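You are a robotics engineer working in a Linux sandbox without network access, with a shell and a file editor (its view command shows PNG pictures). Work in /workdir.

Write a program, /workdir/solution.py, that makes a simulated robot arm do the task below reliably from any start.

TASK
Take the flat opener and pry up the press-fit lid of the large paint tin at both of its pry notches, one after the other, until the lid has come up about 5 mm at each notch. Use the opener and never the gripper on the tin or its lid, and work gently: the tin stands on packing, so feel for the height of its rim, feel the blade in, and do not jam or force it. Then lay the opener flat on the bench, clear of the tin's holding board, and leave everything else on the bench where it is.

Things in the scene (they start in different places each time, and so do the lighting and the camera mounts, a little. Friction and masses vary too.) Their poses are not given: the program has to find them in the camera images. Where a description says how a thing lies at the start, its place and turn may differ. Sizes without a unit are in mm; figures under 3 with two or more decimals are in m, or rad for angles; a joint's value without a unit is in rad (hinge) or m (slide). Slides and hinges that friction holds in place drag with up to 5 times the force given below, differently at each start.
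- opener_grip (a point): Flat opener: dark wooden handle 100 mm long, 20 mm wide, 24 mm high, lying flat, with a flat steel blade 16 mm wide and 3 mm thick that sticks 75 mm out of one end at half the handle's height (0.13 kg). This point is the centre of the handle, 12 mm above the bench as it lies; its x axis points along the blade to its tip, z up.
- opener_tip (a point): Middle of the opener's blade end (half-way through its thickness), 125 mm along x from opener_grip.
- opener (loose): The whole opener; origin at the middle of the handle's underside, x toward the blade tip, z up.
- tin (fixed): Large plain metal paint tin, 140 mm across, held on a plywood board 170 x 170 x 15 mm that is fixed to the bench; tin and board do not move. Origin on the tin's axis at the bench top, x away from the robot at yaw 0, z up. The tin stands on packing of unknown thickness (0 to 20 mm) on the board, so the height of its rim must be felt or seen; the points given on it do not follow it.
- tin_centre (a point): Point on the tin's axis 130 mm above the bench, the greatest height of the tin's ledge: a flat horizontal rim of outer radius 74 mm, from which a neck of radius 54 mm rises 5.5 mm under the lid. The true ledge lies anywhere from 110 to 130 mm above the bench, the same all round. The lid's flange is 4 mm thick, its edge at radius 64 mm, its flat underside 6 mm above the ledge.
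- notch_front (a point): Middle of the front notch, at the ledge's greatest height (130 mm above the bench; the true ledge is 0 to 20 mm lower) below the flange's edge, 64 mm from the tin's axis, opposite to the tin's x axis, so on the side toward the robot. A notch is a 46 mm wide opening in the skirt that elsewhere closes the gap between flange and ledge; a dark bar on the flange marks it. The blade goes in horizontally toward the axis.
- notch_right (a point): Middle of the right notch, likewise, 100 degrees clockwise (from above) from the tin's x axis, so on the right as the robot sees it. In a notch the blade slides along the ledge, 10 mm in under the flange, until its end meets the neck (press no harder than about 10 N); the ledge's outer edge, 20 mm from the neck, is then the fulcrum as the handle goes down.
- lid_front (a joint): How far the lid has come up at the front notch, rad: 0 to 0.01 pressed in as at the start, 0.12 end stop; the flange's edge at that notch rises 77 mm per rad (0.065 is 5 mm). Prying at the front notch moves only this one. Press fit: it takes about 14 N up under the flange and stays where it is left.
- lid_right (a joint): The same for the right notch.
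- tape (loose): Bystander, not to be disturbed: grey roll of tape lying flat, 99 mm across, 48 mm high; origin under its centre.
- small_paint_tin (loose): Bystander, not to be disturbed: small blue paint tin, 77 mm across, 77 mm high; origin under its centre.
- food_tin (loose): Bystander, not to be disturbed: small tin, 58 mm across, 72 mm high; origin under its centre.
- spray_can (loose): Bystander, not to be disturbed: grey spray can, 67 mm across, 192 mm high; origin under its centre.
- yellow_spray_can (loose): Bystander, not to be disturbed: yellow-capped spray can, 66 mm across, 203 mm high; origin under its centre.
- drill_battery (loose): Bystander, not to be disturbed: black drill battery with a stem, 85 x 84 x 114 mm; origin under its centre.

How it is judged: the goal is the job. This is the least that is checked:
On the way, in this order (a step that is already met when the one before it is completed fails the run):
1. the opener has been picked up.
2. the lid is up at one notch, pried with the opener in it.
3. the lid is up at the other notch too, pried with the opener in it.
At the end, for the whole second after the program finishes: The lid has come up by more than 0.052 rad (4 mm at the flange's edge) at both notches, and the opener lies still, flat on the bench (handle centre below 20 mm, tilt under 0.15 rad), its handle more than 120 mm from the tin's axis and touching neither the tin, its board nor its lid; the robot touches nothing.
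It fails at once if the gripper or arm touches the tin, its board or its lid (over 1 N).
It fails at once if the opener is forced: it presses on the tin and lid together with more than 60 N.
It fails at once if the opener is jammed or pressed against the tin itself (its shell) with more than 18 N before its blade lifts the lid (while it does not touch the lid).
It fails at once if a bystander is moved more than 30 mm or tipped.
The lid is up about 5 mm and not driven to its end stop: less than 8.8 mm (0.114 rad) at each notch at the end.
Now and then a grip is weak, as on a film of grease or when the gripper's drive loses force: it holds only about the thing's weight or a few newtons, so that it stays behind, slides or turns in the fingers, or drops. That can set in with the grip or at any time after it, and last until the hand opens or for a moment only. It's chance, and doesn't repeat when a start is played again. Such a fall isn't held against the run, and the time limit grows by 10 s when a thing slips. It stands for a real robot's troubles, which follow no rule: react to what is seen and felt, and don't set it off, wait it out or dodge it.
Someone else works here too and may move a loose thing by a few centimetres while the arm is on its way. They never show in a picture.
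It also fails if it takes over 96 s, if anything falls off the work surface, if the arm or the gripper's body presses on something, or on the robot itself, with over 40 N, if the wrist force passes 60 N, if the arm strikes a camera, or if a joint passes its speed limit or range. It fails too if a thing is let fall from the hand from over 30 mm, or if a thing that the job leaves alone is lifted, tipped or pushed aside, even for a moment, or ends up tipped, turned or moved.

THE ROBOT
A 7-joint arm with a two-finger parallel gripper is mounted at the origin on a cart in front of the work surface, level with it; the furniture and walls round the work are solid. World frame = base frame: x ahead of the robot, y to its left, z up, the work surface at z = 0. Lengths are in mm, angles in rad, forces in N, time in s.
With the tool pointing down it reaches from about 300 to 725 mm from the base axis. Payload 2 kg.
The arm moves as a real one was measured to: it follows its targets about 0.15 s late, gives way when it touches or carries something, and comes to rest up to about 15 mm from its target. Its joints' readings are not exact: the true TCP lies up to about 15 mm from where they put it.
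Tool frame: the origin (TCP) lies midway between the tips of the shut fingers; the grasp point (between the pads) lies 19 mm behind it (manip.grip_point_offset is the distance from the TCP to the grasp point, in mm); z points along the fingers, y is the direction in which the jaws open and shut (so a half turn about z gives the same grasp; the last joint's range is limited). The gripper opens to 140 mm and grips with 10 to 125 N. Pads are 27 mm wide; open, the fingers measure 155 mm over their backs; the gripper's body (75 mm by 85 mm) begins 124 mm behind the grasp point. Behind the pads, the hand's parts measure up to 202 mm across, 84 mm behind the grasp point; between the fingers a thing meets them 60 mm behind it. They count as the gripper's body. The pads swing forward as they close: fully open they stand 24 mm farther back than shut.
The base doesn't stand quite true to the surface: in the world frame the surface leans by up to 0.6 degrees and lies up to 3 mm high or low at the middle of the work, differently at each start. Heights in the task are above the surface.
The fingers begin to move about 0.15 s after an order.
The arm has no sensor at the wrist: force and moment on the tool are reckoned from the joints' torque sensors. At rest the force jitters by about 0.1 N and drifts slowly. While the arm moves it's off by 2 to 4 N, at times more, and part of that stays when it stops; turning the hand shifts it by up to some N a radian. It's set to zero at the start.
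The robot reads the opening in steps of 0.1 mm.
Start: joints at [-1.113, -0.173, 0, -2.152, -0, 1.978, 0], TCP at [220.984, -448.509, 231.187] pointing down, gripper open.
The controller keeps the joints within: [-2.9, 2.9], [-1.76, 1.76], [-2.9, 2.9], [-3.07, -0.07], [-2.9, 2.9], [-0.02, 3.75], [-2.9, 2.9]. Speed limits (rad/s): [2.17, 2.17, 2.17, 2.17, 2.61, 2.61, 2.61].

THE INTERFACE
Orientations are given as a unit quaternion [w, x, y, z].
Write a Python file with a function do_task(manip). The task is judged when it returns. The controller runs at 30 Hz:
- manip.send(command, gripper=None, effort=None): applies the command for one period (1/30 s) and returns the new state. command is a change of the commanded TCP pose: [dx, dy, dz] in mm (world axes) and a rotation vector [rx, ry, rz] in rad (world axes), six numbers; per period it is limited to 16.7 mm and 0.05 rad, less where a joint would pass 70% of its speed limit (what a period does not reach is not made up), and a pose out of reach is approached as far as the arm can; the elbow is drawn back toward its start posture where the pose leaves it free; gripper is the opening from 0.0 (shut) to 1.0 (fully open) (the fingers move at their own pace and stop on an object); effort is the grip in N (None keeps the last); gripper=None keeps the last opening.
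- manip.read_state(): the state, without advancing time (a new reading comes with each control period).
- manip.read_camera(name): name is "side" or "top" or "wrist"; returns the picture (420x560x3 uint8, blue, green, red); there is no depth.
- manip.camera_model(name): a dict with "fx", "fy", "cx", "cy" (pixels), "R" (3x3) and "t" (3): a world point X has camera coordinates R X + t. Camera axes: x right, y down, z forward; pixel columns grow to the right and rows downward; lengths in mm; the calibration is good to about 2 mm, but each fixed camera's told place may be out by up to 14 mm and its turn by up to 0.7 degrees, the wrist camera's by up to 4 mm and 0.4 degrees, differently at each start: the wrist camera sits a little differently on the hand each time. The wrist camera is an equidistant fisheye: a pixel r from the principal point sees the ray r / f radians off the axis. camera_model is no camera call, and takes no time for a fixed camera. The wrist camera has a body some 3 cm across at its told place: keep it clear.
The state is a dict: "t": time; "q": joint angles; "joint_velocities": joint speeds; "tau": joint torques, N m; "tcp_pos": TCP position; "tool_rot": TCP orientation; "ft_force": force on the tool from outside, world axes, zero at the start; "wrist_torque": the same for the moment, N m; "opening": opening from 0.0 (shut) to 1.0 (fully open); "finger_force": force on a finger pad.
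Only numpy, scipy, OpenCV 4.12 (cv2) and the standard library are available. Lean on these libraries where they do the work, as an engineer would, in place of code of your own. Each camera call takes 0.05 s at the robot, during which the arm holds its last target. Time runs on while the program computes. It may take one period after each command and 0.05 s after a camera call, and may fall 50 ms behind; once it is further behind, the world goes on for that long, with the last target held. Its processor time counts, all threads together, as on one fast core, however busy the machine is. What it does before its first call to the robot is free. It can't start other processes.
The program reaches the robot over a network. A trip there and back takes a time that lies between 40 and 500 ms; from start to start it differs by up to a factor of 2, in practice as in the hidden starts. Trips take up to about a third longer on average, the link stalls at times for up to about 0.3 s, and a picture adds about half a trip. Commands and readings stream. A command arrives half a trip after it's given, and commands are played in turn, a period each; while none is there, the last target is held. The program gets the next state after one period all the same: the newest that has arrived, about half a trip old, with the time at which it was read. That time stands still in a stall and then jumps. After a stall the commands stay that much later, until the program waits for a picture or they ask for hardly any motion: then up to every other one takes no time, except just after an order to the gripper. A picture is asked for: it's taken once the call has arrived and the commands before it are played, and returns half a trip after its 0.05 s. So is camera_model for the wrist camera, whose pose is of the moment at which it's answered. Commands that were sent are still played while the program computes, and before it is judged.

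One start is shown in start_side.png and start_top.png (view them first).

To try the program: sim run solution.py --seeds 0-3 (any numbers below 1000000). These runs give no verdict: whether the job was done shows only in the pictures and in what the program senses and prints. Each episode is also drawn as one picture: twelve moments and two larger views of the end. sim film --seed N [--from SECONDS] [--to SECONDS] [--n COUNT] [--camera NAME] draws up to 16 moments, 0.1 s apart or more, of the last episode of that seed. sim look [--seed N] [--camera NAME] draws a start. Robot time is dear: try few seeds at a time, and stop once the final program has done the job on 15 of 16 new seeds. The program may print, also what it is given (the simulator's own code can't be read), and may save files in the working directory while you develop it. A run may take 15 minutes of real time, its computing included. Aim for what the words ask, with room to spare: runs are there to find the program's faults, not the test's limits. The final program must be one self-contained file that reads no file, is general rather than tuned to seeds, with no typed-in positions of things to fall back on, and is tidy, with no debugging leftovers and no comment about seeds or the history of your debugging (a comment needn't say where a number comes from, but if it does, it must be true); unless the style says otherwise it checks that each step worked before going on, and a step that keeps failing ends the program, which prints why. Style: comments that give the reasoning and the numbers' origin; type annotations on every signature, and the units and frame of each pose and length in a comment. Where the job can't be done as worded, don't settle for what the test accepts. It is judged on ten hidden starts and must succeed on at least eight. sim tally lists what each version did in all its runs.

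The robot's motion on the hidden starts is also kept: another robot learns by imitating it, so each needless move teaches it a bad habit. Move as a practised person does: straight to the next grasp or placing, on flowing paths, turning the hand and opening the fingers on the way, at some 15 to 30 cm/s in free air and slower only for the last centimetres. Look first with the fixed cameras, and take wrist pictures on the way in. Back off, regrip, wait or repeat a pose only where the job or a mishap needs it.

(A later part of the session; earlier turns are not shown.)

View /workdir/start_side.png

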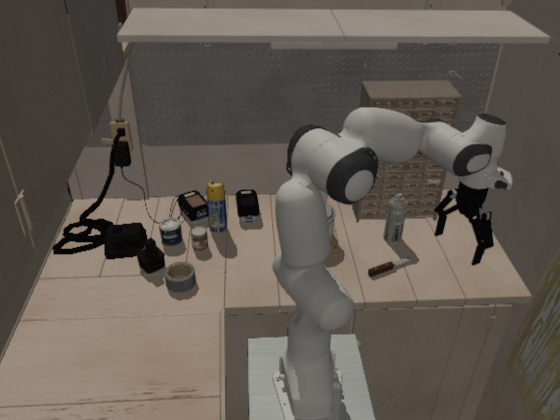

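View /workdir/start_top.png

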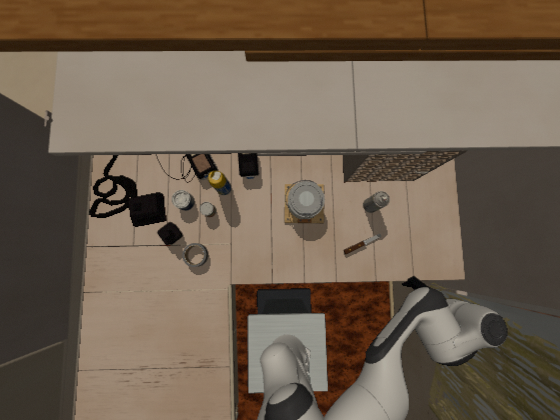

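```bash
cd /workdir; cat > solution.py <<'E'
"""Pry up the lid of a paint tin at its two notches with a flat opener.

Plan: find opener, tin and spray can in the fixed cameras; grasp the handle under the wrist
camera; measure the tin in passing; at each notch land the blade on the ledge, slide it in to the
neck and lever; lay the opener down. If the opener slips, it is put down and grasped anew.

Units are mm, rad, N and s. "World" is the base frame as the joint readings give it. Those are up
to 15 mm out, so all that matters is measured from the hand: by the wrist camera or by touch.
A "pose" is the array [x, y, z, yaw, lean] of the TCP in the world. The tool's x axis heads along
yaw, toward the blade; a positive lean tips the hand forward over the blade. Yaw is never wrapped,
since it stands for the turn of the last joint.
"""
from __future__ import annotations

from collections import deque
from dataclasses import dataclass
from itertools import product
from typing import Any, Callable, Optional

import cv2
import numpy as np
from scipy.optimize import least_squares
from scipy.spatial.transform import Rotation

Array = np.ndarray
# An edge of a model: points (n, 3) in the view's frame, mm, running anticlockwise round the thing
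# as the camera sees it; a channel that is higher inside; the step in it that counts as clear.
Edge = tuple[Array, Array, float]

UP = np.array([0.0, 0.0, 1.0])
FLAT = np.array([1.0, 1.0, 0.0])

# Sizes from the task, mm. Opener frame: origin at the handle's centre, x to the tip, z up.
TIP_X, BLADE_THICK, HANDLE_HALF_HEIGHT = 125.0, 3.0, 12.0
WOOD_BACK, WOOD_FRONT = -50.0, 42.0  # measured in wrist pictures: a steel ferrule takes 8 mm
NECK_R, FLANGE_R, LEDGE_R = 54.0, 64.0, 74.0
GAP, FLANGE_TOP = 6.0, 10.0  # the flange's underside and top, above the ledge
LID_LEVER = 77.0  # from the flange's edge to the line it hinges on
LEDGE_HEIGHT = 120.0  # above the bench; the middle of its range
BOARD_HALF, BOARD_TOP = 85.0, 15.0
CAN_R, CAN_HEIGHT = 33.5, 192.0
# Heading of the blade in each notch, from the tin's x axis, rad.
NOTCHES = (("front", 0.0), ("right", np.radians(80.0)))

# The room the furniture leaves, world, mm, triangulated from the two fixed cameras.
CABINET_FRONT_X, CABINET_SIDE_Y, SHELF_FRONT_X, SHELF_Z, BENCH_FRONT_X = 690., -255., 625., 650., 280.

PERIOD = 1 / 30  # s
LAG = 7  # periods from a command to its reading: the arm's 0.15 s and a trip over the network
GRIP_FORCE = 100.0  # N; the pads have to carry the prying moment by friction alone
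OPENING = 60 / 140  # 20 mm of room each side of the handle, and slim enough to pass a can
FREE_SPEED, ACCELERATION, FEEL_SPEED = 280.0, 650.0, 15.0  # mm/s, mm/s^2, mm/s
TURN_RADIUS = 215.0  # mm of path that 1 rad counts as: keeps turns below 1.5 rad/s, the limit
LANDING_PITCH = 0.03  # rad, tip down, so that it is the tip which meets the ledge
WANTED_RISE = 5.6  # mm; "about 5", with room above the least that counts (4)
PRY_ANGLE = 0.43  # rad; gives that rise with the blade fully in (see lid_rise)


class Failure(Exception):
    """A step keeps failing, and the job ends."""


class Slip(Exception):
    """The opener is no longer held as it was grasped."""


# ------------------------------------------------------------------------------------ geometry

def wrap(angle: float) -> float:
    """The same angle within +-pi, rad."""
    return (angle + np.pi) % (2 * np.pi) - np.pi


def heading(yaw: Any) -> Array:
    """Horizontal unit vector(s) at yaw, rad."""
    return np.stack([np.cos(yaw), np.sin(yaw), np.zeros_like(yaw)], -1)


def bearing(vector: Array) -> Any:
    """Yaw of vector(s), rad."""
    return np.arctan2(vector[..., 1], vector[..., 0])


def ease(u: Any) -> Any:
    """Smooth step from 0 to 1 as u goes from 0 to 1."""
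    u = np.clip(u, 0, 1)
    return u * u * (3 - 2 * u)


def tool_rotation(pose: Array) -> Rotation:
    """Tool-to-world rotation of a pose, or of an (n, 5) array of them."""
    return Rotation.from_euler("ZYX", np.stack(
        [pose[..., 3], pose[..., 4], np.full_like(pose[..., 3], np.pi)], -1))


def lattice(centre: Array, half_x: float, half_y: float, step: float) -> Array:
    """Horizontal grid (nx, ny, 3) of points round centre, mm."""
    xs, ys = (np.arange(-half, half + step / 2, step) for half in (half_x, half_y))
    return centre + np.stack(np.meshgrid(xs, ys, [0.0], indexing="ij"), -1)[:, :, 0]


def placed(points: Array, origin: Array, yaw: float) -> Array:
    """Points of a thing's own frame (mm), when it stands level at origin, turned by yaw."""
    return origin + points @ np.array([heading(yaw), heading(yaw + np.pi / 2), UP])


def lid_rise(depth: float, angle: float) -> float:
    """Rise of the flange's edge, mm, with the blade tilted up by angle (rad) on the ledge's edge
    and reaching depth (mm) past it. It is the tip's upper corner that lifts the flange."""
    height = depth * np.sin(angle) + BLADE_THICK * np.cos(angle)
    radius = LEDGE_R - depth * np.cos(angle) + BLADE_THICK * np.sin(angle)
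    return (height - GAP) * LID_LEVER / (LID_LEVER - FLANGE_R + radius)


@dataclass
class Tin:
    base: Array  # its axis at the bench top, world, mm
    yaw: float  # of its x axis, world, rad
    ledge: float  # world z of the ledge, mm


@dataclass
class Grip:
    """How the opener sits in the hand."""
    centre: Array  # the handle's centre from the TCP, mm: along the blade, to its left, up
    lean: float  # the hand's lean at which the blade is level, rad

    def in_tool(self, x: Any) -> Array:
        """Tool coordinates, mm, of the point(s) at x (mm, opener frame) on the opener's axis."""
        level = self.centre + np.multiply.outer(x, [1.0, 0.0, 0.0])
        return tool_rotation(np.array([0, 0, 0, 0, self.lean])).inv().apply(level)

    def pose(self, x: float, point: Array, yaw: float, pitch: float = 0.0) -> Array:
        """The pose that puts the opener's point x at point (world, mm), its tip down by pitch."""
        pose = np.r_[point, yaw, self.lean + pitch]
        pose[:3] -= tool_rotation(pose).apply(self.in_tool(x))
        return pose


# ---------------------------------------------------------------------------------- perception

def sample(channel: Array, pixels: Array) -> Array:
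    """Values of an image channel at pixels (..., n, 2)."""
    grid = pixels.astype(np.float32).reshape(-1, pixels.shape[-2], 2)
    values = cv2.remap(channel, grid, None, cv2.INTER_LINEAR, borderMode=cv2.BORDER_REPLICATE)
    return values.reshape(pixels.shape[:-1])


class View:
    """A picture and its camera: a point X (mm) has camera coordinates rot X + shift."""

    def __init__(self, image: Array, model: dict, rot: Array, shift: Array, fisheye: bool) -> None:
        self.rot, self.shift, self.fisheye = np.asarray(rot), np.asarray(shift), fisheye
        self.focal = np.array([model["fx"], model["fy"]])
        self.centre = np.array([model["cx"], model["cy"]])
        self.eye = -self.rot.T @ self.shift
        # Ratios of colours (differences of logarithms) hardly change in shadows.
        blue, green, red = cv2.split(np.log(image.astype(np.float32) + 10))
        self.light = (blue + green + red) / 3
        self.red, self.yellow, self.warm = red - green, green - blue, red - blue
        self.dark = -image[..., 0].astype(np.float32)  # brown wood is darkest in blue

    def project(self, points: Array) -> Array:
        """Pixels (..., 2) of points (..., 3)."""
        cam = points @ self.rot.T + self.shift
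        off_axis = np.hypot(cam[..., 0], cam[..., 1]) + 1e-9
        scale = np.arctan2(off_axis, cam[..., 2]) / off_axis if self.fisheye else 1 / cam[..., 2]
        return cam[..., :2] * scale[..., None] * self.focal + self.centre

    def at(self, channel: Array, points: Array) -> Array:
        """Values of a channel where points (..., n, 3) appear."""
        return sample(channel, self.project(points))

    def shows(self, pixels: Array) -> Array:
        """Whether wrist pixels are in the picture and clear of the hand, whose linkages fill a
        wedge that begins at the finger tips (pixel figures read off wrist pictures)."""
        aside = np.abs(pixels[..., 0] - 266)
        in_wedge = (aside > 45) & (pixels[..., 1] > 195 + 0.7 * aside)
        return ~in_wedge & (pixels > 4).all(-1) & (pixels < [555, 415]).all(-1)

    def normals(self, points: Array) -> tuple[Array, Array]:
        """Pixels of an edge's points, and the unit normals there that point inside."""
        pixels = self.project(points)
        tangent = np.gradient(pixels, axis=0)
        return pixels, tangent[:, ::-1] * [1, -1] / np.linalg.norm(tangent, axis=1)[:, None]


def find_tin(top: View) -> Tin:
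    """The tin, roughly, from above: the lid's concentric rings, then the square board."""
    grid = lattice(np.array([525.0, 0.0, LEDGE_HEIGHT]), 225, 400, 3.0)  # all within reach
    light = top.at(top.light, grid)
    slope = cv2.Sobel(light, -1, 0, 1) + 1j * cv2.Sobel(light, -1, 1, 0)
    # Squaring the gradient as a complex number drops its sign: rings may be dark or light.
    grain = (slope ** 2 / (np.abs(slope) ** 2 + 0.15 ** 2)).astype(np.complex64)
    offset = lattice(np.zeros(3), 81, 81, 3.0) @ np.array([1, 1j, 0])
    band = (np.abs(offset) > NECK_R - 8) & (np.abs(offset) < LEDGE_R + 5)
    kernel = band * np.exp(2j * np.angle(offset)) / band.sum()
    rings = cv2.filter2D(grain.real, -1, kernel.real) + cv2.filter2D(grain.imag, -1, kernel.imag)

    along = np.r_[np.linspace(-80, -45, 6), np.linspace(45, 80, 6)]  # the tin hides the middle
    yaws = np.radians(np.arange(-70, 70.1, 1.5))  # the front notch faces the robot

    def outline(half: float) -> Array:
        across, z = np.full_like(along, half), np.full_like(along, BOARD_TOP)
        return np.r_[np.c_[-across, along, z], np.c_[along, across, z], np.c_[along, -across, z]]

    def mean_at(channel: Array, points: Array, bases: Array) -> Array:
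        turned = np.array([placed(points, np.zeros(3), yaw) for yaw in yaws])
        return top.at(channel, bases[:, None, None] + turned).mean(-1)

    # A brown cleat on the board's front side tells that side from the other three.
    cleat = np.linspace([-78, -20, 23], [-78, 20, 23], 7)
    candidates = []
    for _ in range(3):  # other round things show rings too, but have no board
        peak = np.unravel_index(rings.argmax(), rings.shape)
        bases = lattice(grid[peak] * FLAT, 6, 6, 3.0).reshape(-1, 3)
        board = (mean_at(top.yellow, outline(BOARD_HALF - 5), bases)
                 - mean_at(top.yellow, outline(BOARD_HALF + 6), bases)
                 + 0.3 * mean_at(top.red, cleat, bases))
        i, j = np.unravel_index(board.argmax(), board.shape)
        candidates.append((rings[peak] + board[i, j], Tin(bases[i], yaws[j], LEDGE_HEIGHT)))
        rings[np.linalg.norm(grid - grid[peak], axis=-1) < 60] = -1
    score, tin = max(candidates, key=lambda candidate: candidate[0])
    if score < 0.4:
        raise Failure("the top camera does not show the tin")
    return tin


def find_can(top: View) -> Array:
    """Foot of the spray can (world, mm), the one bystander on the opener's side of the tin:
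    an upright cylinder that is darker, greyer and more patterned than the bench round it."""
    feet = lattice(np.array([550.0, -400.0, 0.0]), 200, 200, 5.0).reshape(-1, 3)
    slope = np.hypot(cv2.Sobel(top.light, -1, 0, 1), cv2.Sobel(top.light, -1, 1, 0))
    pattern = cv2.blur(np.minimum(slope, 0.6), (3, 3))
    # Its silhouette: round the foot, up one side, round the shoulder, down the other side.
    heights = np.array([0, 0, 0, 40, 80, 120, 160, 160, 160, 120, 80, 40.0])
    turns = np.pi * np.array([-.7, 1, .7, .5, .5, .5, .3, 0, -.3, -.5, -.5, -.5])
    spokes = heading(bearing(feet - top.eye)[:, None] + turns)
    inner, outer = (top.project(feet[:, None] + radius * spokes + heights[:, None] * UP)
                    for radius in (CAN_R - 12, CAN_R + 14))
    score = sum(weight * np.clip(sample(channel, inner) - sample(channel, outer), -cap, cap)
                for channel, weight, cap in ((pattern, 1, .3), (top.red, -2, .1), (top.light, -.5, .3)))
    return feet[score.mean(1).argmax()]


def find_handle(view: View, centre: Array, half: float,
                tin: Tin) -> Optional[tuple[Array, float]]:
    """The best brown bar of the handle's size within half (mm) of centre, at centre's height:
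    the opener's origin (world, mm) and yaw, if the blade's side is the right one (or +pi)."""
    grid = lattice(centre, half, half, 3.0)
    pixels = view.project(grid)
    brown = np.clip(sample(view.red, pixels), 0, 0.5) + np.clip(sample(view.warm, pixels), 0, 1) / 2
    # The board is brownish too, and so is the floor in front of the bench.
    allowed = ((np.linalg.norm((grid - tin.base) * FLAT, axis=-1) > BOARD_HALF + 15)
               & (grid[..., 0] > BENCH_FRONT_X))
    size, middle = brown.shape, (len(brown) - 1) / 2
    best, found = 0.13, None  # handles score 0.23 and more
    for yaw in np.radians(np.arange(0, 180, 6.0)):
        # Turn the map so that yaw runs down its columns; cells are 3 mm. Each third of the
        # handle must stand out from both flanks, and nothing must continue past its ends.
        turn = cv2.getRotationMatrix2D((middle, middle), -np.degrees(yaw), 1)
        turned = cv2.blur(cv2.warpAffine(brown, turn, size, borderMode=cv2.BORDER_REPLICATE), (5, 11))
        ridge = turned - np.maximum(np.roll(turned, 7, 1), np.roll(turned, -7, 1))
        thirds = np.array([np.roll(ridge, cells, 0) for cells in (-10, 0, 10)])
        beyond = np.maximum(np.roll(ridge, 23, 0), np.roll(ridge, -23, 0)).clip(0)
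        score = allowed * cv2.warpAffine((thirds.min(0) + thirds.mean(0) - beyond) / 2, turn, size,
                                         flags=cv2.WARP_INVERSE_MAP | cv2.INTER_LINEAR)
        peak = np.unravel_index(score.argmax(), size)
        if score[peak] > best:
            best, found = score[peak], (grid[peak], yaw)
    return found


def blade_vote(view: View, middle: Array, yaw: float) -> float:
    """Positive if the blade lies toward yaw from the wood's middle (world, mm), negative if the
    other way. Steel is bluer than the bench, or in a glare at least leaves an outline."""
    strip = np.stack(np.meshgrid(np.linspace(58, 115, 12), [-18, -4, 0, 4, 18], [-6.0],
                                 indexing="ij"), -1)[:, :, 0]
    evidence = []
    for side in (yaw, yaw + np.pi):
        pixels = view.project(placed(strip, middle, side))
        warm, light = sample(view.warm, pixels), sample(view.light, pixels)
        bluer = np.minimum(warm[:, 0], warm[:, 4]) - warm[:, 1:4].mean(1)
        outlined = np.abs(np.diff(light, axis=1)).max(1)
        evidence.append(bluer.clip(-0.02, 0.3).mean() + 0.2 * outlined.clip(0, 0.2).mean())
    return evidence[0] - evidence[1]


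def fit_edges(view: View, model: Callable[[Array], list[Edge]], guess: Array, slack: Array,
              reaches: tuple[float, ...]) -> tuple[Array, list[float]]:
    """Move a model's parameters from guess (good to about slack) until its edges lie on the
    picture's, searching each of reaches (pixels) in turn. Also returns, for each edge, the share
    of its points that fit within a pixel."""
    params = guess
    for reach in reaches:
        offsets = np.arange(-reach, reach + 0.25, 0.5)
        edges, rows = model(params), []
        for points, channel, clear in edges:
            pixels, normals = view.normals(points)
            across = pixels[:, None] + offsets[:, None] * normals[:, None]
            steps = (sample(channel, across + normals[:, None])
                     - sample(channel, across - normals[:, None])) / clear
            rows.append((pixels, normals, steps * view.shows(pixels)[:, None]))
        pixels, normals, steps = (np.vstack(column) for column in zip(*rows))
        # The strongest step, the nearer preferred, placed between samples by a parabola.
        best = (np.sqrt(steps.clip(0)) * (1 - 0.4 * (offsets / reach) ** 2)).argmax(1)
        best = best.clip(1, len(offsets) - 2)
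        before, peak, after = (steps[np.arange(len(best)), best + k] for k in (-1, 0, 1))
        between = (before - after) / np.minimum(before - 2 * peak + after, -1e-6) / 4
        seen = pixels + (offsets[best] + between.clip(-0.5, 0.5))[:, None] * normals
        weight = peak.clip(0, 1) * (peak > 0.3)

        def misfit(trial: Array) -> Array:
            expected = view.project(np.vstack([edge[0] for edge in model(trial)]))
            return np.r_[weight * ((expected - seen) * normals).sum(1), 0.3 * (trial - guess) / slack]

        result = least_squares(misfit, params, loss="cauchy", f_scale=max(0.4, reach / 4),
                               x_scale=slack, max_nfev=8)
        params = result.x
    fits = np.abs(result.fun[:len(weight)]) < weight
    ends = np.cumsum([len(edge[0]) for edge in edges])[:-1]
    return params, [part.mean() for part in np.split(fits, ends)]


def fit_handle(view: View, guess: Array, sides_to: float) -> Optional[Array]:
    """[x, y, z, yaw] of the level opener in the view's frame (mm, rad), from the outline of its
    wood, whose length gives the distance. The long sides are used up to opener x = sides_to."""
    eye = placed(view.eye - guess[:3], np.zeros(3), -guess[3])
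    # A side that faces the camera is outlined at the bottom. The corners' radius is about 3 mm.
    right, left, back = (-9.0 if faces else 9.0
                         for faces in (eye[1] < -10, eye[1] > 10, eye[0] < WOOD_BACK))
    lines = (np.linspace([-44, -10, right], [sides_to, -10, right], 12),
             np.linspace([sides_to, 10, left], [-44, 10, left], 12),
             np.linspace([WOOD_BACK, 5, back], [WOOD_BACK, -5, back], 8),
             np.linspace([WOOD_FRONT, -5, 12], [WOOD_FRONT, 5, 12], 8))

    def model(params: Array) -> list[Edge]:
        return [(placed(line, params[:3], params[3]), view.dark, 20.0) for line in lines]

    params, shares = fit_edges(view, model, guess, np.array([10, 10, 10, 0.1]), (9, 4, 2))
    return params if min(shares[2:]) >= 0.5 and max(shares[:2]) >= 0.5 else None


def fit_tin(view: View, rough: Tin) -> Optional[Tin]:
    """The tin from a slanting wrist picture. The board fixes its axis and yaw, and the parallax
    of the ledge and flange against the board gives their height."""
    toward = bearing(view.eye - rough.base)
    eye = placed(view.eye - rough.base, np.zeros(3), -rough.yaw)
    sides = []
    for angle in np.arange(4) * np.pi / 2:
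        out, along = heading(angle), heading(angle + np.pi / 2)
        if eye @ out > BOARD_HALF:  # faces the camera: outlined at the bottom, at full length
            sides.append(BOARD_HALF * out + np.outer(np.linspace(-78, 78, 20), along))
        elif abs(eye @ along) > BOARD_HALF:  # faces away: the tin hides all but its near end
            span = np.sort(np.sign(eye @ along) * np.linspace(45, 80, 10))
            sides.append(BOARD_HALF * out + BOARD_TOP * UP + np.outer(span, along))
    near = heading(toward + np.linspace(-1.2, 1.2, 30))
    far = heading(toward + np.linspace(1.4, 2 * np.pi - 1.4, 40))
    cool = -view.warm

    def model(params: Array) -> list[Edge]:  # params: base x, y, z, yaw, ledge above the base
        ledge = params[:3] + params[4] * UP
        return [(ledge + LEDGE_R * near, view.light, 0.15),  # tops are lighter than walls
                (ledge + FLANGE_TOP * UP + FLANGE_R * near, view.light, 0.15),
                (ledge + LEDGE_R * far, cool, 0.1),  # metal against the bench
                *((placed(side, params[:3], params[3]), view.yellow, 0.15) for side in sides)]

    def agreement(edges: list[Edge], shifts: Array) -> Array:
        total = np.zeros(len(shifts))
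        for points, channel, clear in edges:
            pixels, reach = view.project(points + shifts[:, None]), 2.5 * view.normals(points)[1]
            steps = (sample(channel, pixels + reach) - sample(channel, pixels - reach)) / clear
            total += (steps.clip(-0.3, 1) * view.shows(pixels)).sum(1)
        return total

    # The top camera's and the arm's errors add up to some 50 mm: search that far, then refine.
    params = np.r_[rough.base, rough.yaw, rough.ledge - rough.base[2]]
    for half, step, lifts in ((52, 4, (-7, 0, 7)), (6, 2, (-8, -6, -4, -2, 0, 2, 4, 6, 8))):
        edges, shifts = model(params), lattice(np.zeros(3), half, half, step).reshape(-1, 3)
        scores = agreement(edges[3:], shifts) + [agreement(edges[:3], shifts + lift * UP)
                                                 for lift in lifts]
        i, j = np.unravel_index(scores.argmax(), scores.shape)
        params = params + np.r_[shifts[j], 0, lifts[i]]
    params, shares = fit_edges(view, model, params, np.array([10, 10, 2, 0.1, 10]), (4, 2.5, 1.5))
    if sum(shares[:3]) < 0.8 or sum(shares[3:]) < 1.0 or abs(params[4] - LEDGE_HEIGHT) > 16:
        return None
    return Tin(params[:3], params[3], params[2] + params[4])


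# ------------------------------------------------------------------------------------ planning

# Spheres (x, y, z in the tool frame, radius; mm) round the fingers at OPENING, the gripper's body,
# the camera, the last link with its spur, and the wrist. From the task's sizes and the pictures.
HAND_SPHERES = np.array(
    [(0, side * y, z, radius) for side in (-1, 1)
     for y, z, radius in ((35, -18, 13), (38, -55, 15), (38, -93, 17), (42, -132, 18), (46, -170, 19))]
    + [(0, 0, -180, 46), (-65, -10, -223, 25), (0, 0, -265, 50), (45, 45, -270, 35), (0, 0, -355, 62)],
    float)


def reach_shortfall(poses: Array) -> Array:
    """By how much (mm) each of poses (n, 5) comes too near to folding or stretching the elbow.
    From the Franka's link lengths, which reproduce the start pose: the wrist lies 351 mm behind
    the TCP and 88 mm toward the base, the shoulder 333 mm up, and the elbow's range lets them be
    202 to 720 mm apart."""
    fingers = tool_rotation(poses).apply(UP)
    wrist = poses[:, :3] - 351 * fingers
    outward = wrist * FLAT - fingers * (wrist * FLAT * fingers).sum(1)[:, None]
    wrist -= 88 * outward / np.linalg.norm(outward, axis=1)[:, None]
    span = np.linalg.norm(wrist - 333 * UP, axis=1)
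    return np.maximum(245 - span, span - 685).clip(0)


@dataclass
class Scene:
    """What the hand has to keep clear of."""
    tin: Tin
    can: Array  # its foot, world, mm

    def crowding(self, poses: Array, grip: Optional[Grip]) -> Array:
        """Cost of each of poses (n, 5): squares of the mm by which margins are cut into."""
        spheres = HAND_SPHERES
        if grip is not None:
            xs = np.linspace(-42, TIP_X - 6, 6)
            spheres = np.r_[spheres, np.c_[grip.in_tool(xs), np.where(xs < 50, 13, 6)]]
        points = poses[:, None, :3] + spheres[:, :3] @ tool_rotation(poses).inv().as_matrix()
        x, y, z = np.moveaxis(points, -1, 0)

        def outside(first: Array, second: Array) -> Array:  # distance to a square corner
            return np.hypot(first.clip(0), second.clip(0)) + np.maximum(first, second).clip(None, 0)

        def off_cylinder(foot: Array, radius: float, top: float) -> Array:
            return outside(np.hypot(x - foot[0], y - foot[1]) - radius, z - top)

        tin = self.tin
        on_board = np.abs(placed(points - tin.base, np.zeros(3), -tin.yaw)[..., :2]).max(-1)
        distances_and_margins = (
            (off_cylinder(self.can, CAN_R + 25, CAN_HEIGHT), 25),  # wider: only roughly placed
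            (off_cylinder(tin.base, LEDGE_R, tin.ledge + FLANGE_TOP + WANTED_RISE), 20),
            (outside(on_board - BOARD_HALF, z - tin.base[2] - 2 * BOARD_TOP), 25),
            (outside(CABINET_FRONT_X - x, y - CABINET_SIDE_Y), 25),
            (outside(SHELF_FRONT_X - x, SHELF_Z - z), 25))
        cuts = sum((margin + spheres[:, 3] - distance).clip(0).max(1) ** 2
                   for distance, margin in distances_and_margins)
        return cuts + 4 * reach_shortfall(poses) ** 2

    def route(self, start: Array, end: Array, grip: Optional[Grip], rise: float,
              fall: float) -> Array:
        """The shortest uncrowded path (n, 5) between two poses that sets out upward by at least
        rise and comes in from at least fall above (mm). It is a Bezier curve in radius, bearing
        and height about the tin's axis, so that it goes round the tin of itself."""
        def polar(pose: Array) -> Array:
            away = (pose[:3] - self.tin.base) * FLAT
            return np.array([np.linalg.norm(away), wrap(bearing(away) + np.pi / 2) - np.pi / 2, pose[2]])

        def curve(count: int, up: float, down: float, swing: float, turn: tuple[float, float]) -> Array:
            u = np.linspace(0, 1, count)[:, None]
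            a, d = polar(start), polar(end)
            b = a + [0, 0, up] if up else (2 * a + d) / 3
            c = d + [0, 0, down] if down else (a + 2 * d) / 3
            r, angle, z = ((1 - u) ** 3 * a + 3 * u * (1 - u) * ((1 - u) * b + u * c) + u ** 3 * d).T
            points = self.tin.base * FLAT + r[:, None] * heading(angle) + z[:, None] * UP
            points[:, 0] -= swing * np.sin(np.pi * u[:, 0]) ** 2  # toward the robot
            return np.c_[points, start[3:] + (end[3:] - start[3:]) * ease((u - turn[0]) / (turn[1] - turn[0]))]

        early = 0.08 if rise else 0.0  # no turning until the opener is off its support
        late = 0.92 if fall else 1.0
        shapes = list(product((rise, rise + 90, rise + 200), (fall, fall + 90, fall + 200), (0, 70),
                              ((early, late), (0.35, late), (early, 0.65))))
        paths = np.array([curve(16, *shape) for shape in shapes])
        crowding = self.crowding(paths.reshape(-1, 5), grip).reshape(len(shapes), -1)
        best = (path_steps(paths).sum(1) + 3 * crowding.mean(1)).argmin()
        return curve(80, *shapes[best])


def path_steps(path: Array) -> Array:
    """Lengths (mm) of the steps along path(s) (..., n, 5), turning included."""
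    return np.linalg.norm(np.diff(path, axis=-2) * [1, 1, 1, TURN_RADIUS, TURN_RADIUS], axis=-1)


def straight(start: Array, end: Array) -> Array:
    """The straight path (n, 5) between two poses."""
    return np.linspace(start, end, 40)


# -------------------------------------------------------------------------------------- motion

class Arm:
    """Pose and force control on top of the soft arm. Measured: it gives way about 1 mm per N,
    friction holds it some 5 mm off its target, and the force reading wanders by 1.5 N."""

    def __init__(self, manip: Any) -> None:
        self.manip = manip
        self.state = manip.read_state()
        self.sent_position, self.sent_rotation = self.position(), self.rotation()
        self.goal = np.r_[self.position(), bearing(self.rotation().apply([1, 0, 0])), 0.0]
        self.goals = deque([self.goal] * (LAG + 1), maxlen=LAG + 1)
        self.trim = np.zeros(3)  # added to the goal's position to beat friction; world, mm
        self.focus = np.zeros(3)  # the point whose place matters; tool frame, mm
        self.track = deque([self.state], maxlen=30)  # the latest distinct states
        self.stale = 0  # periods since a new state came
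        self.holding = False  # whether each period checks the grip
        # The wrist camera's mount: tool coordinates to camera coordinates.
        self.lens = manip.camera_model("wrist")
        self.mount_rot = np.asarray(self.lens["R"]) @ self.rotation().as_matrix()
        self.mount_shift = np.asarray(self.lens["R"]) @ self.position() + self.lens["t"]

    def position(self) -> Array:
        """The TCP, world, mm."""
        return np.array(self.state["tcp_pos"], float)

    def rotation(self) -> Rotation:
        """Tool to world."""
        return Rotation.from_quat(self.state["tool_rot"], scalar_first=True)

    def point(self) -> Array:
        """The focus, world, mm."""
        return self.position() + self.rotation().apply(self.focus)

    def pose(self) -> Array:
        """The measured pose."""
        yaw, lean, _ = self.rotation().as_euler("ZYX")
        return np.r_[self.position(), self.goal[3] + wrap(yaw - self.goal[3]), lean]

    def force(self, count: int = 2) -> Array:
        """Mean of the latest count force readings, world, N."""
        return np.mean([state["ft_force"] for state in list(self.track)[-count:]], axis=0)

    def velocity(self) -> Array:
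        """Of the TCP over the last 0.1 s, world, mm/s."""
        old, new = self.track[max(len(self.track) - 4, 0)], self.track[-1]
        return np.subtract(new["tcp_pos"], old["tcp_pos"]) / max(new["t"] - old["t"], PERIOD)

    def error(self, goal: Array) -> Array:
        """From the focus to where goal would have it, world, mm."""
        return goal[:3] + tool_rotation(goal).apply(self.focus) - self.point()

    def step(self, goal: Array, free: tuple[Array, ...] = (), **fingers: float) -> None:
        """Command goal for one period. At low speed the trim integrates the focus's error, except
        along the unit vectors in free, where contact rules; at high speed it fades."""
        self.goal = goal
        self.goals.append(goal)
        if self.stale < 2:
            speed = path_steps(np.array([self.goals[0], goal]))[0] / (LAG * PERIOD)
            slow = 1 / (1 + (speed / 60) ** 4)
            change = 2.5 * slow * self.error(self.goals[0]).clip(-8, 8) - 2 * (1 - slow) * self.trim
            for direction in free:
                change -= direction * (change @ direction)
            self.trim = (self.trim + PERIOD * change).clip(-25, 25)
        position, rotation = goal[:3] + self.trim, tool_rotation(goal)
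        turn = (rotation * self.sent_rotation.inv()).as_rotvec()
        self.state = self.manip.send([*(position - self.sent_position), *turn], **fingers)
        self.sent_position, self.sent_rotation = position, rotation
        self.stale = 0 if self.state["t"] > self.track[-1]["t"] else self.stale + 1
        if not self.stale:
            self.track.append(self.state)
        if self.holding and not self.grips():
            self.holding = False
            raise Slip(f"the fingers hold {self.state['opening'] * 140:.1f} mm "
                       f"with {self.state['finger_force']:.0f} N")

    def grips(self) -> bool:
        """Whether the fingers press firmly on something as wide as the handle (20 mm, less
        5 mm by which the pads give)."""
        return 11 < self.state["opening"] * 140 < 25 and self.state["finger_force"] > GRIP_FORCE / 2

    def press(self, direction: Array, force: float, zero: Array) -> None:
        """Trim toward pushing along direction with force (N); zero is the reading in free air."""
        if self.stale < 2:
            excess = (zero - self.force()) @ direction - force
            self.trim = self.trim - direction * np.clip(2.5 * excess, -10, 25) * PERIOD

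    def let_up(self) -> None:
        """Make the present pose the goal. The command does not jump: the trim takes up the rest."""
        self.goal = np.r_[self.position(), self.goal[3:]]
        self.trim = self.sent_position - self.goal[:3]
        self.goals.extend([self.goal] * LAG)

    def follow(self, path: Array, first: float = FREE_SPEED, last: float = FREE_SPEED,
               guard: float = np.inf, **fingers: float) -> bool:
        """Run along path (n, 5), setting out at no more than first and arriving at no more than
        last (mm/s). Stops and returns False if something pushes up by more than guard (N)."""
        along = np.r_[0, np.cumsum(path_steps(path))]
        zero, done, speed = self.force(10), 0.0, 0.0
        while done < along[-1]:
            left = along[-1] - done
            speed = min(speed + ACCELERATION * PERIOD, FREE_SPEED, np.sqrt(1.6 * ACCELERATION * left) + 5,
                        first + 5 * done, last + 4 * left)
            done += speed * PERIOD
            self.step(np.array([np.interp(done, along, column) for column in path.T]), **fingers)
            if (self.force() - zero)[2] > guard:
                self.let_up()
                return False
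        return True

    def settle(self, speed: float = 12.0) -> None:
        """Let the arm catch up with its goal, until it is slower than speed (mm/s)."""
        for period in range(30):
            if period >= LAG - 2 and not self.stale and np.linalg.norm(self.velocity()) < speed:
                return
            self.step(self.goal)

    def feel(self, direction: Array, limit: Array, force: float, zero: Optional[Array] = None,
             weigh: float = 0.0) -> Optional[Array]:
        """Creep along direction until the focus is stopped with force (N), or passes the point
        limit (world, mm), bearing down with weigh (N) meanwhile. Returns the force reading of
        free air (zero, or else as found on the way) on contact, and None without."""
        readings = deque([self.force(6)] * 6, maxlen=24)
        free = (direction, UP) if weigh else (direction,)
        for _ in range(240):
            if (self.point() - limit) @ direction > 0:
                break
            moving = self.velocity() @ direction > 0.3 * FEEL_SPEED
            if moving:
                readings.append(self.force(1))
            free_air = np.median(readings, axis=0) if zero is None else zero
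            push = (free_air - self.force()) @ direction
            # The reading alone is too restless: contact is a force together with a stop.
            if push > (force + 4 if moving else force):
                return free_air
            if weigh:
                self.press(-UP, weigh, free_air)
            advance = FEEL_SPEED * PERIOD * (self.stale < 2)  # never push on while the link stalls
            self.step(self.goal + np.r_[advance * direction, 0, 0], free)
        return None

    def work_fingers(self, opening: float, effort: float) -> None:
        """Open or shut the fingers, holding the pose, and wait until they have stopped."""
        self.step(self.goal, gripper=opening, effort=effort)
        start = self.state["opening"]
        for period in range(60):
            self.step(self.goal, (UP,))
            recent = [state["opening"] for state in list(self.track)[-4:]]
            if np.ptp(recent) < 0.002 and (abs(recent[-1] - start) > 0.01 or period > 30):
                return

    def look(self, name: str) -> View:
        """A fixed camera's picture, in the world."""
        model = self.manip.camera_model(name)
        return View(self.manip.read_camera(name), model, model["R"], model["t"], False)

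    def look_from_wrist(self) -> View:
        """A wrist picture, in the world. The state that arrives with it is of about the same
        moment, and saves a trip for the camera's pose."""
        image = self.manip.read_camera("wrist")
        self.state = self.manip.read_state()
        rot = self.mount_rot @ self.rotation().inv().as_matrix()
        return View(image, self.lens, rot, self.mount_shift - rot @ self.position(), True)

    def measure_grip(self, view: View, guess: Grip) -> Optional[Grip]:
        """Where the handle sits in a wrist picture, if the blade is level at guess's lean."""
        rot = self.mount_rot @ tool_rotation(np.array([0, 0, 0, 0, guess.lean])).inv().as_matrix()
        in_hand = copy(view)
        in_hand.rot, in_hand.shift, in_hand.eye = rot, self.mount_shift, -rot.T @ self.mount_shift
        params = fit_handle(in_hand, np.r_[guess.centre, 0.0], -guess.centre[0] - 22)
        return None if params is None else Grip(params[:3], guess.lean)


# ------------------------------------------------------------------------------------- the job

class Job:
    """The steps of the task, and what is known so far."""

    def __init__(self, manip: Any) -> None:
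        self.arm = Arm(manip)
        top = self.arm.look("top")
        self.scene = Scene(find_tin(top), find_can(top))
        self.tin_measured = False
        self.bench = 0.0  # world z of the bench, mm
        self.grip: Optional[Grip] = None
        self.opener = self.find_opener(top)  # [x, y, z, yaw] of its origin, world

    def say(self, text: str) -> None:
        """Report progress."""
        print(f"{self.arm.state['t']:5.1f} s  {text}")

    # Finding and grasping the opener.

    def opener_from(self, middle: Array, yaw: float) -> Array:
        """[x, y, z, yaw] of the opener on the bench, from the middle of its wood (world, mm)."""
        origin = middle - (WOOD_BACK + WOOD_FRONT) / 2 * heading(yaw)
        return np.r_[origin[:2], self.bench + HANDLE_HALF_HEIGHT, yaw]

    def find_opener(self, top: View) -> Optional[Array]:
        """The opener, roughly, from the fixed cameras. Glare can hide the blade from either."""
        tin = self.scene.tin
        found = find_handle(top, np.array([500.0, -200.0, 20.0]), 420, tin)
        if found is None:
            return None
        middle, yaw = found
        vote = blade_vote(top, middle, yaw)
        side = self.arm.look("side")
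        found = find_handle(side, middle - 4 * UP, 100, tin)
        if found is not None and abs(np.sin(found[1] - yaw)) < 0.3:
            vote += blade_vote(side, found[0], yaw + wrap(2 * (found[1] - yaw)) / 2)
        return self.opener_from(middle, yaw if vote > 0 else yaw + np.pi)

    def sight_opener(self, half: float) -> Optional[bool]:
        """Update the opener from a wrist picture, searching half (mm) round where it was.
        Returns whether it was measured exactly, or None if it was not seen at all."""
        view = self.arm.look_from_wrist()
        found = find_handle(view, self.opener[:3] + 10 * UP, half, self.scene.tin)
        if found is None:
            return None
        yaw = self.opener[3] + wrap(2 * (found[1] - self.opener[3])) / 2
        if blade_vote(view, found[0], yaw) < -0.04:  # clearly the other way round
            yaw += np.pi
        self.opener = self.opener_from(found[0], yaw)
        exact = fit_handle(view, self.opener, WOOD_FRONT - 4)
        if exact is None or abs(exact[2] - self.opener[2]) > 20:
            return False
        self.opener = exact
        return True

    def grasp_pose(self, grip: Grip) -> Array:
        """The pose that takes the opener as grip says. The last joint cannot turn the blade's side
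        right round toward the base (leaning gains a little); the pads turn the handle the rest."""
        point = self.opener[:3] - grip.centre[0] * heading(self.opener[3]) - grip.centre[2] * UP
        limit = 2.72 + 0.55 * grip.lean
        turn = np.clip(wrap(self.opener[3] - bearing(point)), -limit, limit)
        return np.r_[point, bearing(point) + turn, grip.lean]

    def choose_grip(self) -> Grip:
        """Prying leans the hand back by PRY_ANGLE, which at a near tin would fold the elbow past
        its limit, so the hand grasps leaning forward, as far as can and cabinet allow. It grasps
        near the centre of mass, some 20 mm ahead of the handle's centre, and so low that the
        corners of the 27 mm wide pads clear the bench by 4 mm."""
        tin = self.scene.tin

        def cost(grip: Grip) -> float:
            grasp = self.grasp_pose(grip)
            poses = [grasp, grasp + [0, 0, 50, 0, 0], self.hover_pose(grasp)]
            for _, turn in NOTCHES:
                neck = tin.base * FLAT + tin.ledge * UP - NECK_R * heading(tin.yaw + turn)
                poses.append(grip.pose(TIP_X, neck, tin.yaw + turn, -PRY_ANGLE - 0.05))
            habit = (60 * (grip.lean - 0.22)) ** 2 + (0.5 * (grip.centre[0] + 20)) ** 2
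            return self.scene.crowding(np.array(poses), None).sum() + habit

        return min((Grip(np.array([-ahead, 0, HANDLE_HALF_HEIGHT - 4 - 13.5 * np.sin(lean)]), lean)
                    for ahead, lean in product((8, 20, 28), (0.06, 0.14, 0.22, 0.3, 0.36))), key=cost)

    @staticmethod
    def hover_pose(grasp: Array) -> Array:
        """Above a grasp and a little ahead, where the fingers do not hide the handle."""
        return grasp + np.r_[35 * heading(grasp[3]) + 105 * UP, 0, 0]

    def go_over_opener(self, plan: Grip) -> None:
        """Come to where the wrist camera has the opener exactly and the way down is direct."""
        arm = self.arm
        for attempt in range(4):
            hover = self.hover_pose(self.grasp_pose(plan))
            if attempt == 0 and np.linalg.norm((hover[:3] - self.scene.can) * FLAT) < 140:
                hover[2] = CAN_HEIGHT + 25  # the fixed cameras are too rough to go down beside it
            low = arm.goal[2] < self.bench + 60
            arm.follow(self.scene.route(arm.goal, hover, None, 50 * low, 0), gripper=OPENING)
            arm.settle(20)
            if self.sight_opener(125):
                miss = self.hover_pose(self.grasp_pose(plan)) - arm.goal
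                if np.hypot(*miss[:2]) < 75 and abs(miss[3]) < 0.7:
                    return
        raise Failure("the wrist camera does not show the opener clearly")

    def pick_up(self) -> None:
        """Grasp the handle and measure how it sits in the hand."""
        arm = self.arm
        for _ in range(3):
            plan = self.choose_grip()
            self.go_over_opener(plan)
            self.bench = self.opener[2] - HANDLE_HALF_HEIGHT
            grasp = self.grasp_pose(plan)
            # Line up while still above the handle; the last 35 mm go straight down.
            path = straight(arm.goal, grasp)
            lined_up = ease((arm.goal[2] - path[:, 2:3]) / (arm.goal[2] - grasp[2] - 35))
            path[:, [0, 1, 3, 4]] = (arm.goal + lined_up * (grasp - arm.goal))[:, [0, 1, 3, 4]]
            arrived = arm.follow(path, last=20, guard=7)
            if not arrived and arm.position()[2] > grasp[2] + 8:
                self.say("a finger met something on the way down")
                continue
            self.grip = self.close_on_handle(plan) or self.close_on_handle(plan)
            if self.grip is not None:
                arm.focus, arm.holding = self.grip.in_tool(TIP_X), True
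                self.say(f"opener grasped, hand leaning {self.grip.lean:.2f} rad")
                return
        raise Failure("cannot get a firm grip on the opener")

    def close_on_handle(self, plan: Grip) -> Optional[Grip]:
        """Shut the fingers and return the grip; open them again if it is weak or askew."""
        arm = self.arm
        arm.work_fingers(0.0, GRIP_FORCE)
        grip = None
        if arm.grips():
            grip = arm.measure_grip(arm.look_from_wrist(), Grip(plan.centre, arm.pose()[4]))
        if grip is None or np.abs(grip.centre - plan.centre).max() > 10:
            self.say(f"no good grip ({arm.state['finger_force']:.0f} N on the pads)")
            arm.work_fingers(OPENING, GRIP_FORCE)
            return None
        # The pads centre the handle, so its seeming offset is the error of the camera's mount.
        arm.mount_shift = arm.mount_shift - grip.centre[1] * arm.mount_rot[:, 1]
        return Grip(grip.centre * [1, 0, 1], grip.lean)

    def check_grip(self, view: View) -> None:
        """Raise Slip if the handle has moved in the hand. A turn between the pads brings its far
        end nearer the camera, so shows as a change of height: about 2 mm for 0.05 rad."""
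        now = self.arm.measure_grip(view, self.grip)
        if now is None or (np.abs(now.centre - self.grip.centre) > [2.0, 2.0, 2.5]).any():
            self.arm.holding = False
            raise Slip("the handle has moved in the fingers")

    # The tin.

    def measure_tin(self) -> None:
        """Carry the opener past the tin's front right. The hand hides all that lies ahead of the
        blade, so it passes with the tin on its left, and takes the picture there."""
        arm, scene = self.arm, self.scene
        rough = Tin(scene.tin.base * FLAT + self.bench * UP, scene.tin.yaw, self.bench + LEDGE_HEIGHT)
        for attempt in range(3):
            side = rough.yaw / 2 - np.radians(125 + 20 * attempt)
            place = rough.base + 195 * heading(side) + (175 + 25 * attempt) * UP
            pose = np.r_[place, side + np.pi / 2, self.grip.lean]
            arm.follow(scene.route(arm.goal, pose, self.grip, 60 * (attempt == 0), 0), first=50)
            arm.settle()
            view = arm.look_from_wrist()
            tin = fit_tin(view, rough)
            if tin is not None:
                scene.can = scene.can + (tin.base - rough.base) * FLAT  # the same camera error
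                scene.tin, self.tin_measured, self.bench = tin, True, tin.base[2]
                self.say(f"tin at {tin.base.round(1)}, yaw {tin.yaw:.2f}, ledge seen at {tin.ledge:.1f}")
            self.check_grip(view)
            if self.tin_measured:
                return
        raise Failure("the wrist camera does not show the tin clearly")

    def tip_pose(self, yaw: float, radius: float, height: float, pitch: float = LANDING_PITCH) -> Array:
        """The pose with the blade heading along yaw for the tin's axis, its tip at radius from
        the axis and its underside at height above the ledge (mm)."""
        tin = self.scene.tin
        tip = tin.base * FLAT - radius * heading(yaw) + (tin.ledge + height + BLADE_THICK / 2) * UP
        return self.grip.pose(TIP_X, tip, yaw, pitch)

    def tip_place(self, yaw: float) -> tuple[float, float]:
        """The tip's present radius and height, as in tip_pose."""
        tin, tip = self.scene.tin, self.arm.point()
        return (tin.base - tip) @ heading(yaw), tip[2] - BLADE_THICK / 2 - tin.ledge

    def way_out(self, yaw: float) -> Array:
        """The path that draws the blade out of a notch, or off the tin, easing the handle up."""
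        self.arm.let_up()
        radius, height = self.tip_place(yaw)
        pitch = self.arm.goal[4] - self.grip.lean
        out = self.tip_pose(yaw, max(radius + 5, LEDGE_R + 12), max(height - 3, 5), max(pitch / 2, pitch + 0.0))
        return straight(self.arm.goal, out)

    def insert(self, yaw: float, lead_in: Array) -> Array:
        """Go by lead_in and on to the notch, land the tip on the ledge, and slide it in to the
        neck. Returns the force reading of free air (world, N)."""
        arm, tin, inward = self.arm, self.scene.tin, heading(yaw)
        radius = (FLANGE_R + LEDGE_R) / 2
        for attempt in range(4):
            above = self.tip_pose(yaw, radius, FLANGE_TOP + 8)
            if attempt == 0:
                low = lead_in[-1, 2] < self.bench + 60
                onward = self.scene.route(lead_in[-1], above, self.grip, 60 if low else 0, 35)
            else:
                onward = straight(lead_in[-1], above)
            arm.follow(np.r_[lead_in, onward], first=40, last=FEEL_SPEED)
            zero = arm.feel(-UP, (tin.ledge - 7) * UP, 2.5)
            landed, height = self.tip_place(yaw)
            if zero is None:
                trouble, radius = "passed outside the ledge", radius - 6
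            elif height > FLANGE_TOP / 2 + 1:
                trouble, radius = "landed on the lid", radius + 6
            else:
                # From the ledge the neck is 10 to 20 mm away, the flange or skirt under 10.
                stopped = arm.feel(inward, arm.point() + 24 * inward, 5.0, zero, weigh=2.5)
                travel = landed - self.tip_place(yaw)[0]
                if stopped is not None and travel > 9:
                    self.say(f"ledge felt {height:+.1f} mm from where seen; "
                             f"neck after {travel:.1f} mm, {self.tip_place(yaw)[0] - NECK_R:+.1f} mm off")
                    tin.ledge += height
                    return zero
                if stopped is None:
                    trouble, radius = "slid over the lid", radius + 6
                    tin.ledge += height - FLANGE_TOP
                else:
                    trouble, radius = "was stopped short", landed - travel + 5
            self.say(f"the blade {trouble}")
            self.check_grip(arm.look_from_wrist())
            arm.let_up()
            now, height = self.tip_place(yaw)
            clear = self.tip_pose(yaw, max(now, radius) + 5, height + 1)
            lead_in = np.r_[straight(arm.goal, clear), straight(clear, clear + [0, 0, FLANGE_TOP + 8 - height, 0, 0])]
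        raise Failure("the blade does not go into the notch")

    def lever(self, yaw: float, zero: Array) -> float:
        """Turn the blade about the ledge's edge, bearing lightly on it and toward the neck, and
        return the lid's rise (mm). The lid's 14 N show only as 0.3 N m at the hand, which is lost
        in the reading's noise, so the rise is reckoned from the blade's angle and depth."""
        arm, grip, inward = self.arm, self.grip, heading(yaw)
        full = LEDGE_R - NECK_R
        fulcrum = arm.point() - full * inward - BLADE_THICK / 2 * UP
        arm.let_up()
        angle, rate, rise = grip.lean - arm.goal[4], 0.0, 0.0
        for _ in range(180):
            tilt = grip.lean - arm.pose()[4]
            along = np.cos(tilt) * inward + np.sin(tilt) * UP
            across = np.cos(tilt) * UP - np.sin(tilt) * inward
            offset = arm.point() - fulcrum
            depth, sunk = min(offset @ along, full), BLADE_THICK / 2 - offset @ across
            rise = lid_rise(depth, tilt)
            # The blade cannot sink into the ledge: if it seems to, it is moving in the fingers.
            if sunk > 5 or offset @ along > full + 5:
                arm.holding = False
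                raise Slip("the opener gives way in the fingers")
            if rise > WANTED_RISE - 0.3 or tilt > PRY_ANGLE + 0.12 or depth < full - 7:
                break
            # Slow down toward the end, as the arm goes on for LAG after the last command.
            rate = min(rate + 1.5 * PERIOD, 0.35, 0.05 + 0.07 * (WANTED_RISE - rise))
            angle += rate * PERIOD * (arm.stale < 2)
            tip = (fulcrum + (full * np.cos(angle) - BLADE_THICK / 2 * np.sin(angle)) * inward
                   + (full * np.sin(angle) + BLADE_THICK / 2 * np.cos(angle)) * UP)
            arm.press(-UP, 3.5, zero)
            arm.press(inward, 4.0, zero)
            arm.step(grip.pose(TIP_X, tip, yaw, -angle), (inward, UP))
        self.check_grip(arm.look_from_wrist())
        return rise

    def pry(self, name: str, yaw: float, lead_in: Array) -> Array:
        """Raise the lid at one notch, coming by lead_in. Returns the path out of the notch."""
        for _ in range(3):
            try:
                rise = self.lever(yaw, self.insert(yaw, lead_in))
            except Slip:
                if self.tip_place(yaw)[0] < LEDGE_R + 5:
                    self.arm.follow(self.way_out(yaw), first=30)
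                raise
            self.say(f"{name} notch: lid up {rise:.1f} mm")
            lead_in = self.way_out(yaw)
            if rise > WANTED_RISE - 0.8:
                return lead_in
        raise Failure(f"the lid does not come up at the {name} notch")

    # Laying the opener down.

    def free_spot(self, start: Array) -> Array:
        """The pose near start that lays the opener on free bench, to the right of the tin."""
        tin, grip = self.scene.tin, self.grip
        spots = lattice(tin.base + [-60, -270, HANDLE_HALF_HEIGHT], 140, 100, 20.0).reshape(-1, 3)
        spots = spots[spots[:, 0] > BENCH_FRONT_X + TIP_X - 20]
        poses = np.concatenate([grip.pose(0.0, np.zeros(3), start[3] + turn) + np.pad(spots, ((0, 0), (0, 2)))
                                for turn in (-0.6, -0.3, 0.0, 0.3, 0.6)])
        poses = poses[np.abs(poses[:, 3] - bearing(poses)) < 2.7]  # the last joint's range
        travel = np.linalg.norm((poses - start)[:, [0, 1, 3]] * [1, 1, 100], axis=1)
        return poses[(travel + self.scene.crowding(poses, grip)).argmin()]

    def lay_down(self, lead_in: Array) -> None:
        """Go by lead_in to a free spot, lower the opener until the bench is felt, and let go."""
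        arm, grip = self.arm, self.grip
        spot = self.free_spot(lead_in[-1])
        onward = self.scene.route(lead_in[-1], spot + [0, 0, 9, 0, 0], grip, 0, 70)
        if arm.follow(np.r_[lead_in, onward], first=40, last=FEEL_SPEED):
            arm.focus = grip.in_tool(0.0)
            if arm.feel(-UP, (self.bench - 8) * UP, 3.0) is None:
                raise Failure("no bench is felt under the opener")
        self.release()

    def release(self) -> None:
        """Open the hand, rise clear, and note where the opener should now lie."""
        arm = self.arm
        arm.focus, arm.holding = self.grip.in_tool(0.0), False
        self.opener = np.r_[arm.point()[:2], self.bench + HANDLE_HALF_HEIGHT, arm.goal[3]]
        arm.focus, self.grip = np.zeros(3), None
        arm.let_up()
        arm.work_fingers(OPENING, GRIP_FORCE)
        path = straight(arm.goal, self.hover_pose(arm.goal))
        path[:, :2] = arm.goal[:2] + np.linspace(0, 1, len(path))[:, None] ** 2 * (path[-1] - arm.goal)[:2]
        arm.follow(path, first=60)
        arm.settle(20)

    def lies_clear(self) -> bool:
        """Whether the opener, as last seen, lies on the bench and clear of the board."""
        tin = self.scene.tin
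        points = placed(np.linspace([WOOD_BACK, 0, 0], [TIP_X, 0, 0], 15), self.opener[:3], self.opener[3])
        on_board = np.abs(placed(points - tin.base, np.zeros(3), -tin.yaw)[:, :2]).max(1)
        return (on_board.min() > BOARD_HALF + 12 and self.opener[2] < self.bench + 20
                and np.linalg.norm((self.opener[:3] - tin.base) * FLAT) > 130)

    def recover(self) -> None:
        """After a slip, get the opener back onto the bench and find out where it lies."""
        raise Failure("slip")

    def run(self) -> None:
        """The whole job. After a slip it goes on with the notches that are left."""
        if self.opener is None:
            raise Failure("the top camera does not show the opener")
        notches = list(NOTCHES)
        for _ in range(4):
            try:
                self.pick_up()
                if not self.tin_measured:
                    self.measure_tin()
                lead_in = self.arm.goal[None]
                while notches:
                    name, turn = notches[0]
                    lead_in = self.pry(name, self.scene.tin.yaw + turn, lead_in)
                    notches.pop(0)
                self.lay_down(lead_in)
                self.sight_opener(125)
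            except Slip as slip:
                self.say(f"slip: {slip}")
                self.recover()
            if not notches and self.lies_clear():
                self.say("the opener lies on the bench: done")
                return
        raise Failure("the opener keeps slipping")


def do_task(manip: Any) -> None:
    """Do the job, or print why it cannot be done."""
    try:
        Job(manip).run()
    except Failure as failure:
        print(f"Stopped: {failure}")
E
sed -i 's/^from collections import deque/from collections import deque\nfrom copy import copy/' solution.py
cat > devtail.py <<'E'

import pickle as _pk, traceback as _tb, sys as _sys
class _Rec:
    def __init__(s,m): s.m=m;s.log=[];s.pics=[];s.job=None
    def send(s,c,**k):
        st=s.m.send(c,**k);f=_sys._getframe(2);n=f.f_code.co_name;a=_sys._getframe(1).f_locals['self']
        s.log.append(dict(st,tag=n[:6],goal=a.goal.copy(),trim=a.trim.copy(),focus=a.focus.copy()));return st
    def read_state(s): return s.m.read_state()
    def camera_model(s,n): return s.m.camera_model(n)
    def read_camera(s,n):
        im=s.m.read_camera(n);s.pics.append((n,im,None if n=='wrist' else s.m.camera_model(n),s.m.read_state(),_sys._getframe(2).f_code.co_name));return im
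_mg=Arm.measure_grip
def _mg2(s,v,g):
    r=_mg(s,v,g);print('        grip',None if r is None else (r.centre-g.centre).round(2));return r
Arm.measure_grip=_mg2
INSPECT=@INSPECT@
def do_task(manip):
    r=_Rec(manip);j=None
    try:
        j=Job(r);j.run()
    except Failure as f: print('Stopped:',f)
    except Exception: print(_tb.format_exc())
    else:
        if INSPECT:
            a=j.arm;t=j.scene.tin
            for side in (t.yaw/2-np.radians(130),):
                a.follow(j.scene.route(a.goal,np.r_[t.base+215*heading(side)+45*UP,side+np.pi/2,0.2],None,0,0),gripper=0.1);a.settle();a.look_from_wrist()
    f='d/s_%d.pk'%int(r.pics[0][1].sum());_pk.dump((r.log,r.pics,None if j is None else dict(tin=vars(j.scene.tin),lens=j.arm.lens,mr=j.arm.mount_rot,ms=j.arm.mount_shift)),open(f,'wb'));print(f)
E
cat > dev.sh <<'E'
#!/bin/bash
cd /workdir; cat solution.py > dev.py; sed "s/@INSPECT@/${2:-0}/" devtail.py >> dev.py; [ -n "$3" ] && cat $3 >> dev.py
sim run dev.py --seeds $1 > o.txt; grep -v -e 'd/s_' -e 'printed:' o.txt | sed 's/peaks (forces smoothed.*limit)://'
python3 - <<'P'
import re,os
for blk in re.split(r'(?m)^(?=seed \d+: )',open('o.txt').read()):
    m=re.search(r'seed (\d+): .*?(d/s_\d+.pk)',blk,re.S)
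    if m: os.rename(m[2],f'd/r{m[1]}.pk')
P
E
chmod +x dev.sh
cat > t4.py <<'E'
from solution import *;import pickle,time
np.set_printoptions(precision=2,suppress=True)
def V(p): return View(p[1],p[2],p[2]['R'],p[2]['t'],p[0]=='wrist')
for s in (8,14,20,23,24,32):
    L,P=pickle.load(open(f'd/g{s}.pk','rb'));t0=time.time();top=V(P[0]);tin=find_tin(top);can=find_can(top)
    h=find_handle(top,np.array([500.,-200,20]),420,tin);t1=time.time()
    w=V(P[1]);st=P[1][3];y=bearing(Rotation.from_quat(st['tool_rot'],scalar_first=True).apply([1,0,0]))
    m,yy=find_handle(w,h[0],125,tin);y+=wrap(2*(yy-y))/2;p=fit_handle(w,np.r_[(m+4*heading(y))[:2],12,y],38);t2=time.time()
    b=5 if p is None else p[2]-12
    T=fit_tin(V(P[3]),Tin(tin.base+b*UP,tin.yaw,b+120));print(s,p,blade_vote(w,m,y),T,t1-t0,t2-t1,time.time()-t2)
E
python3 t4.py
```

```text
8 [ 628.19 -181.44   16.22   -2.35] 0.1871888 Tin(base=array([593.49,  89.47,   4.09]), yaw=np.float64(0.3314820650941099), ledge=np.float64(111.60162271383598)) 0.29322361946105957 0.04246377944946289 0.12316346168518066
14 [ 464.91 -429.95   21.07    1.93] 0.16726154 None 0.3049354553222656 0.050133705139160156 0.13769245147705078
20 [ 441.73 -226.03   18.18   -2.11] 0.18044212 Tin(base=array([602.99,  60.14,  -6.73]), yaw=np.float64(0.26873304747375104), ledge=np.float64(124.10683564408636)) 0.3640782833099365 0.04700064659118652 0.16286349296569824
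23 [ 465.15 -316.32   25.76    1.46] 0.25324938 Tin(base=array([526.52, -36.92,   8.82]), yaw=np.float64(0.21638066513490398), ledge=np.float64(128.5704611314764)) 0.37064504623413086 0.05979609489440918 0.16455554962158203
24 None 0.0020786636 Tin(base=array([546.09, 114.71,   2.46]), yaw=np.float64(0.5059953423429813), ledge=np.float64(127.76845749610122)) 0.33426451683044434 0.061829328536987305 0.11955595016479492
32 [ 605.07 -172.14   21.36   -2.17] 0.034934834 None 0.2578704357147217 0.03891110420227051 0.11130475997924805
```

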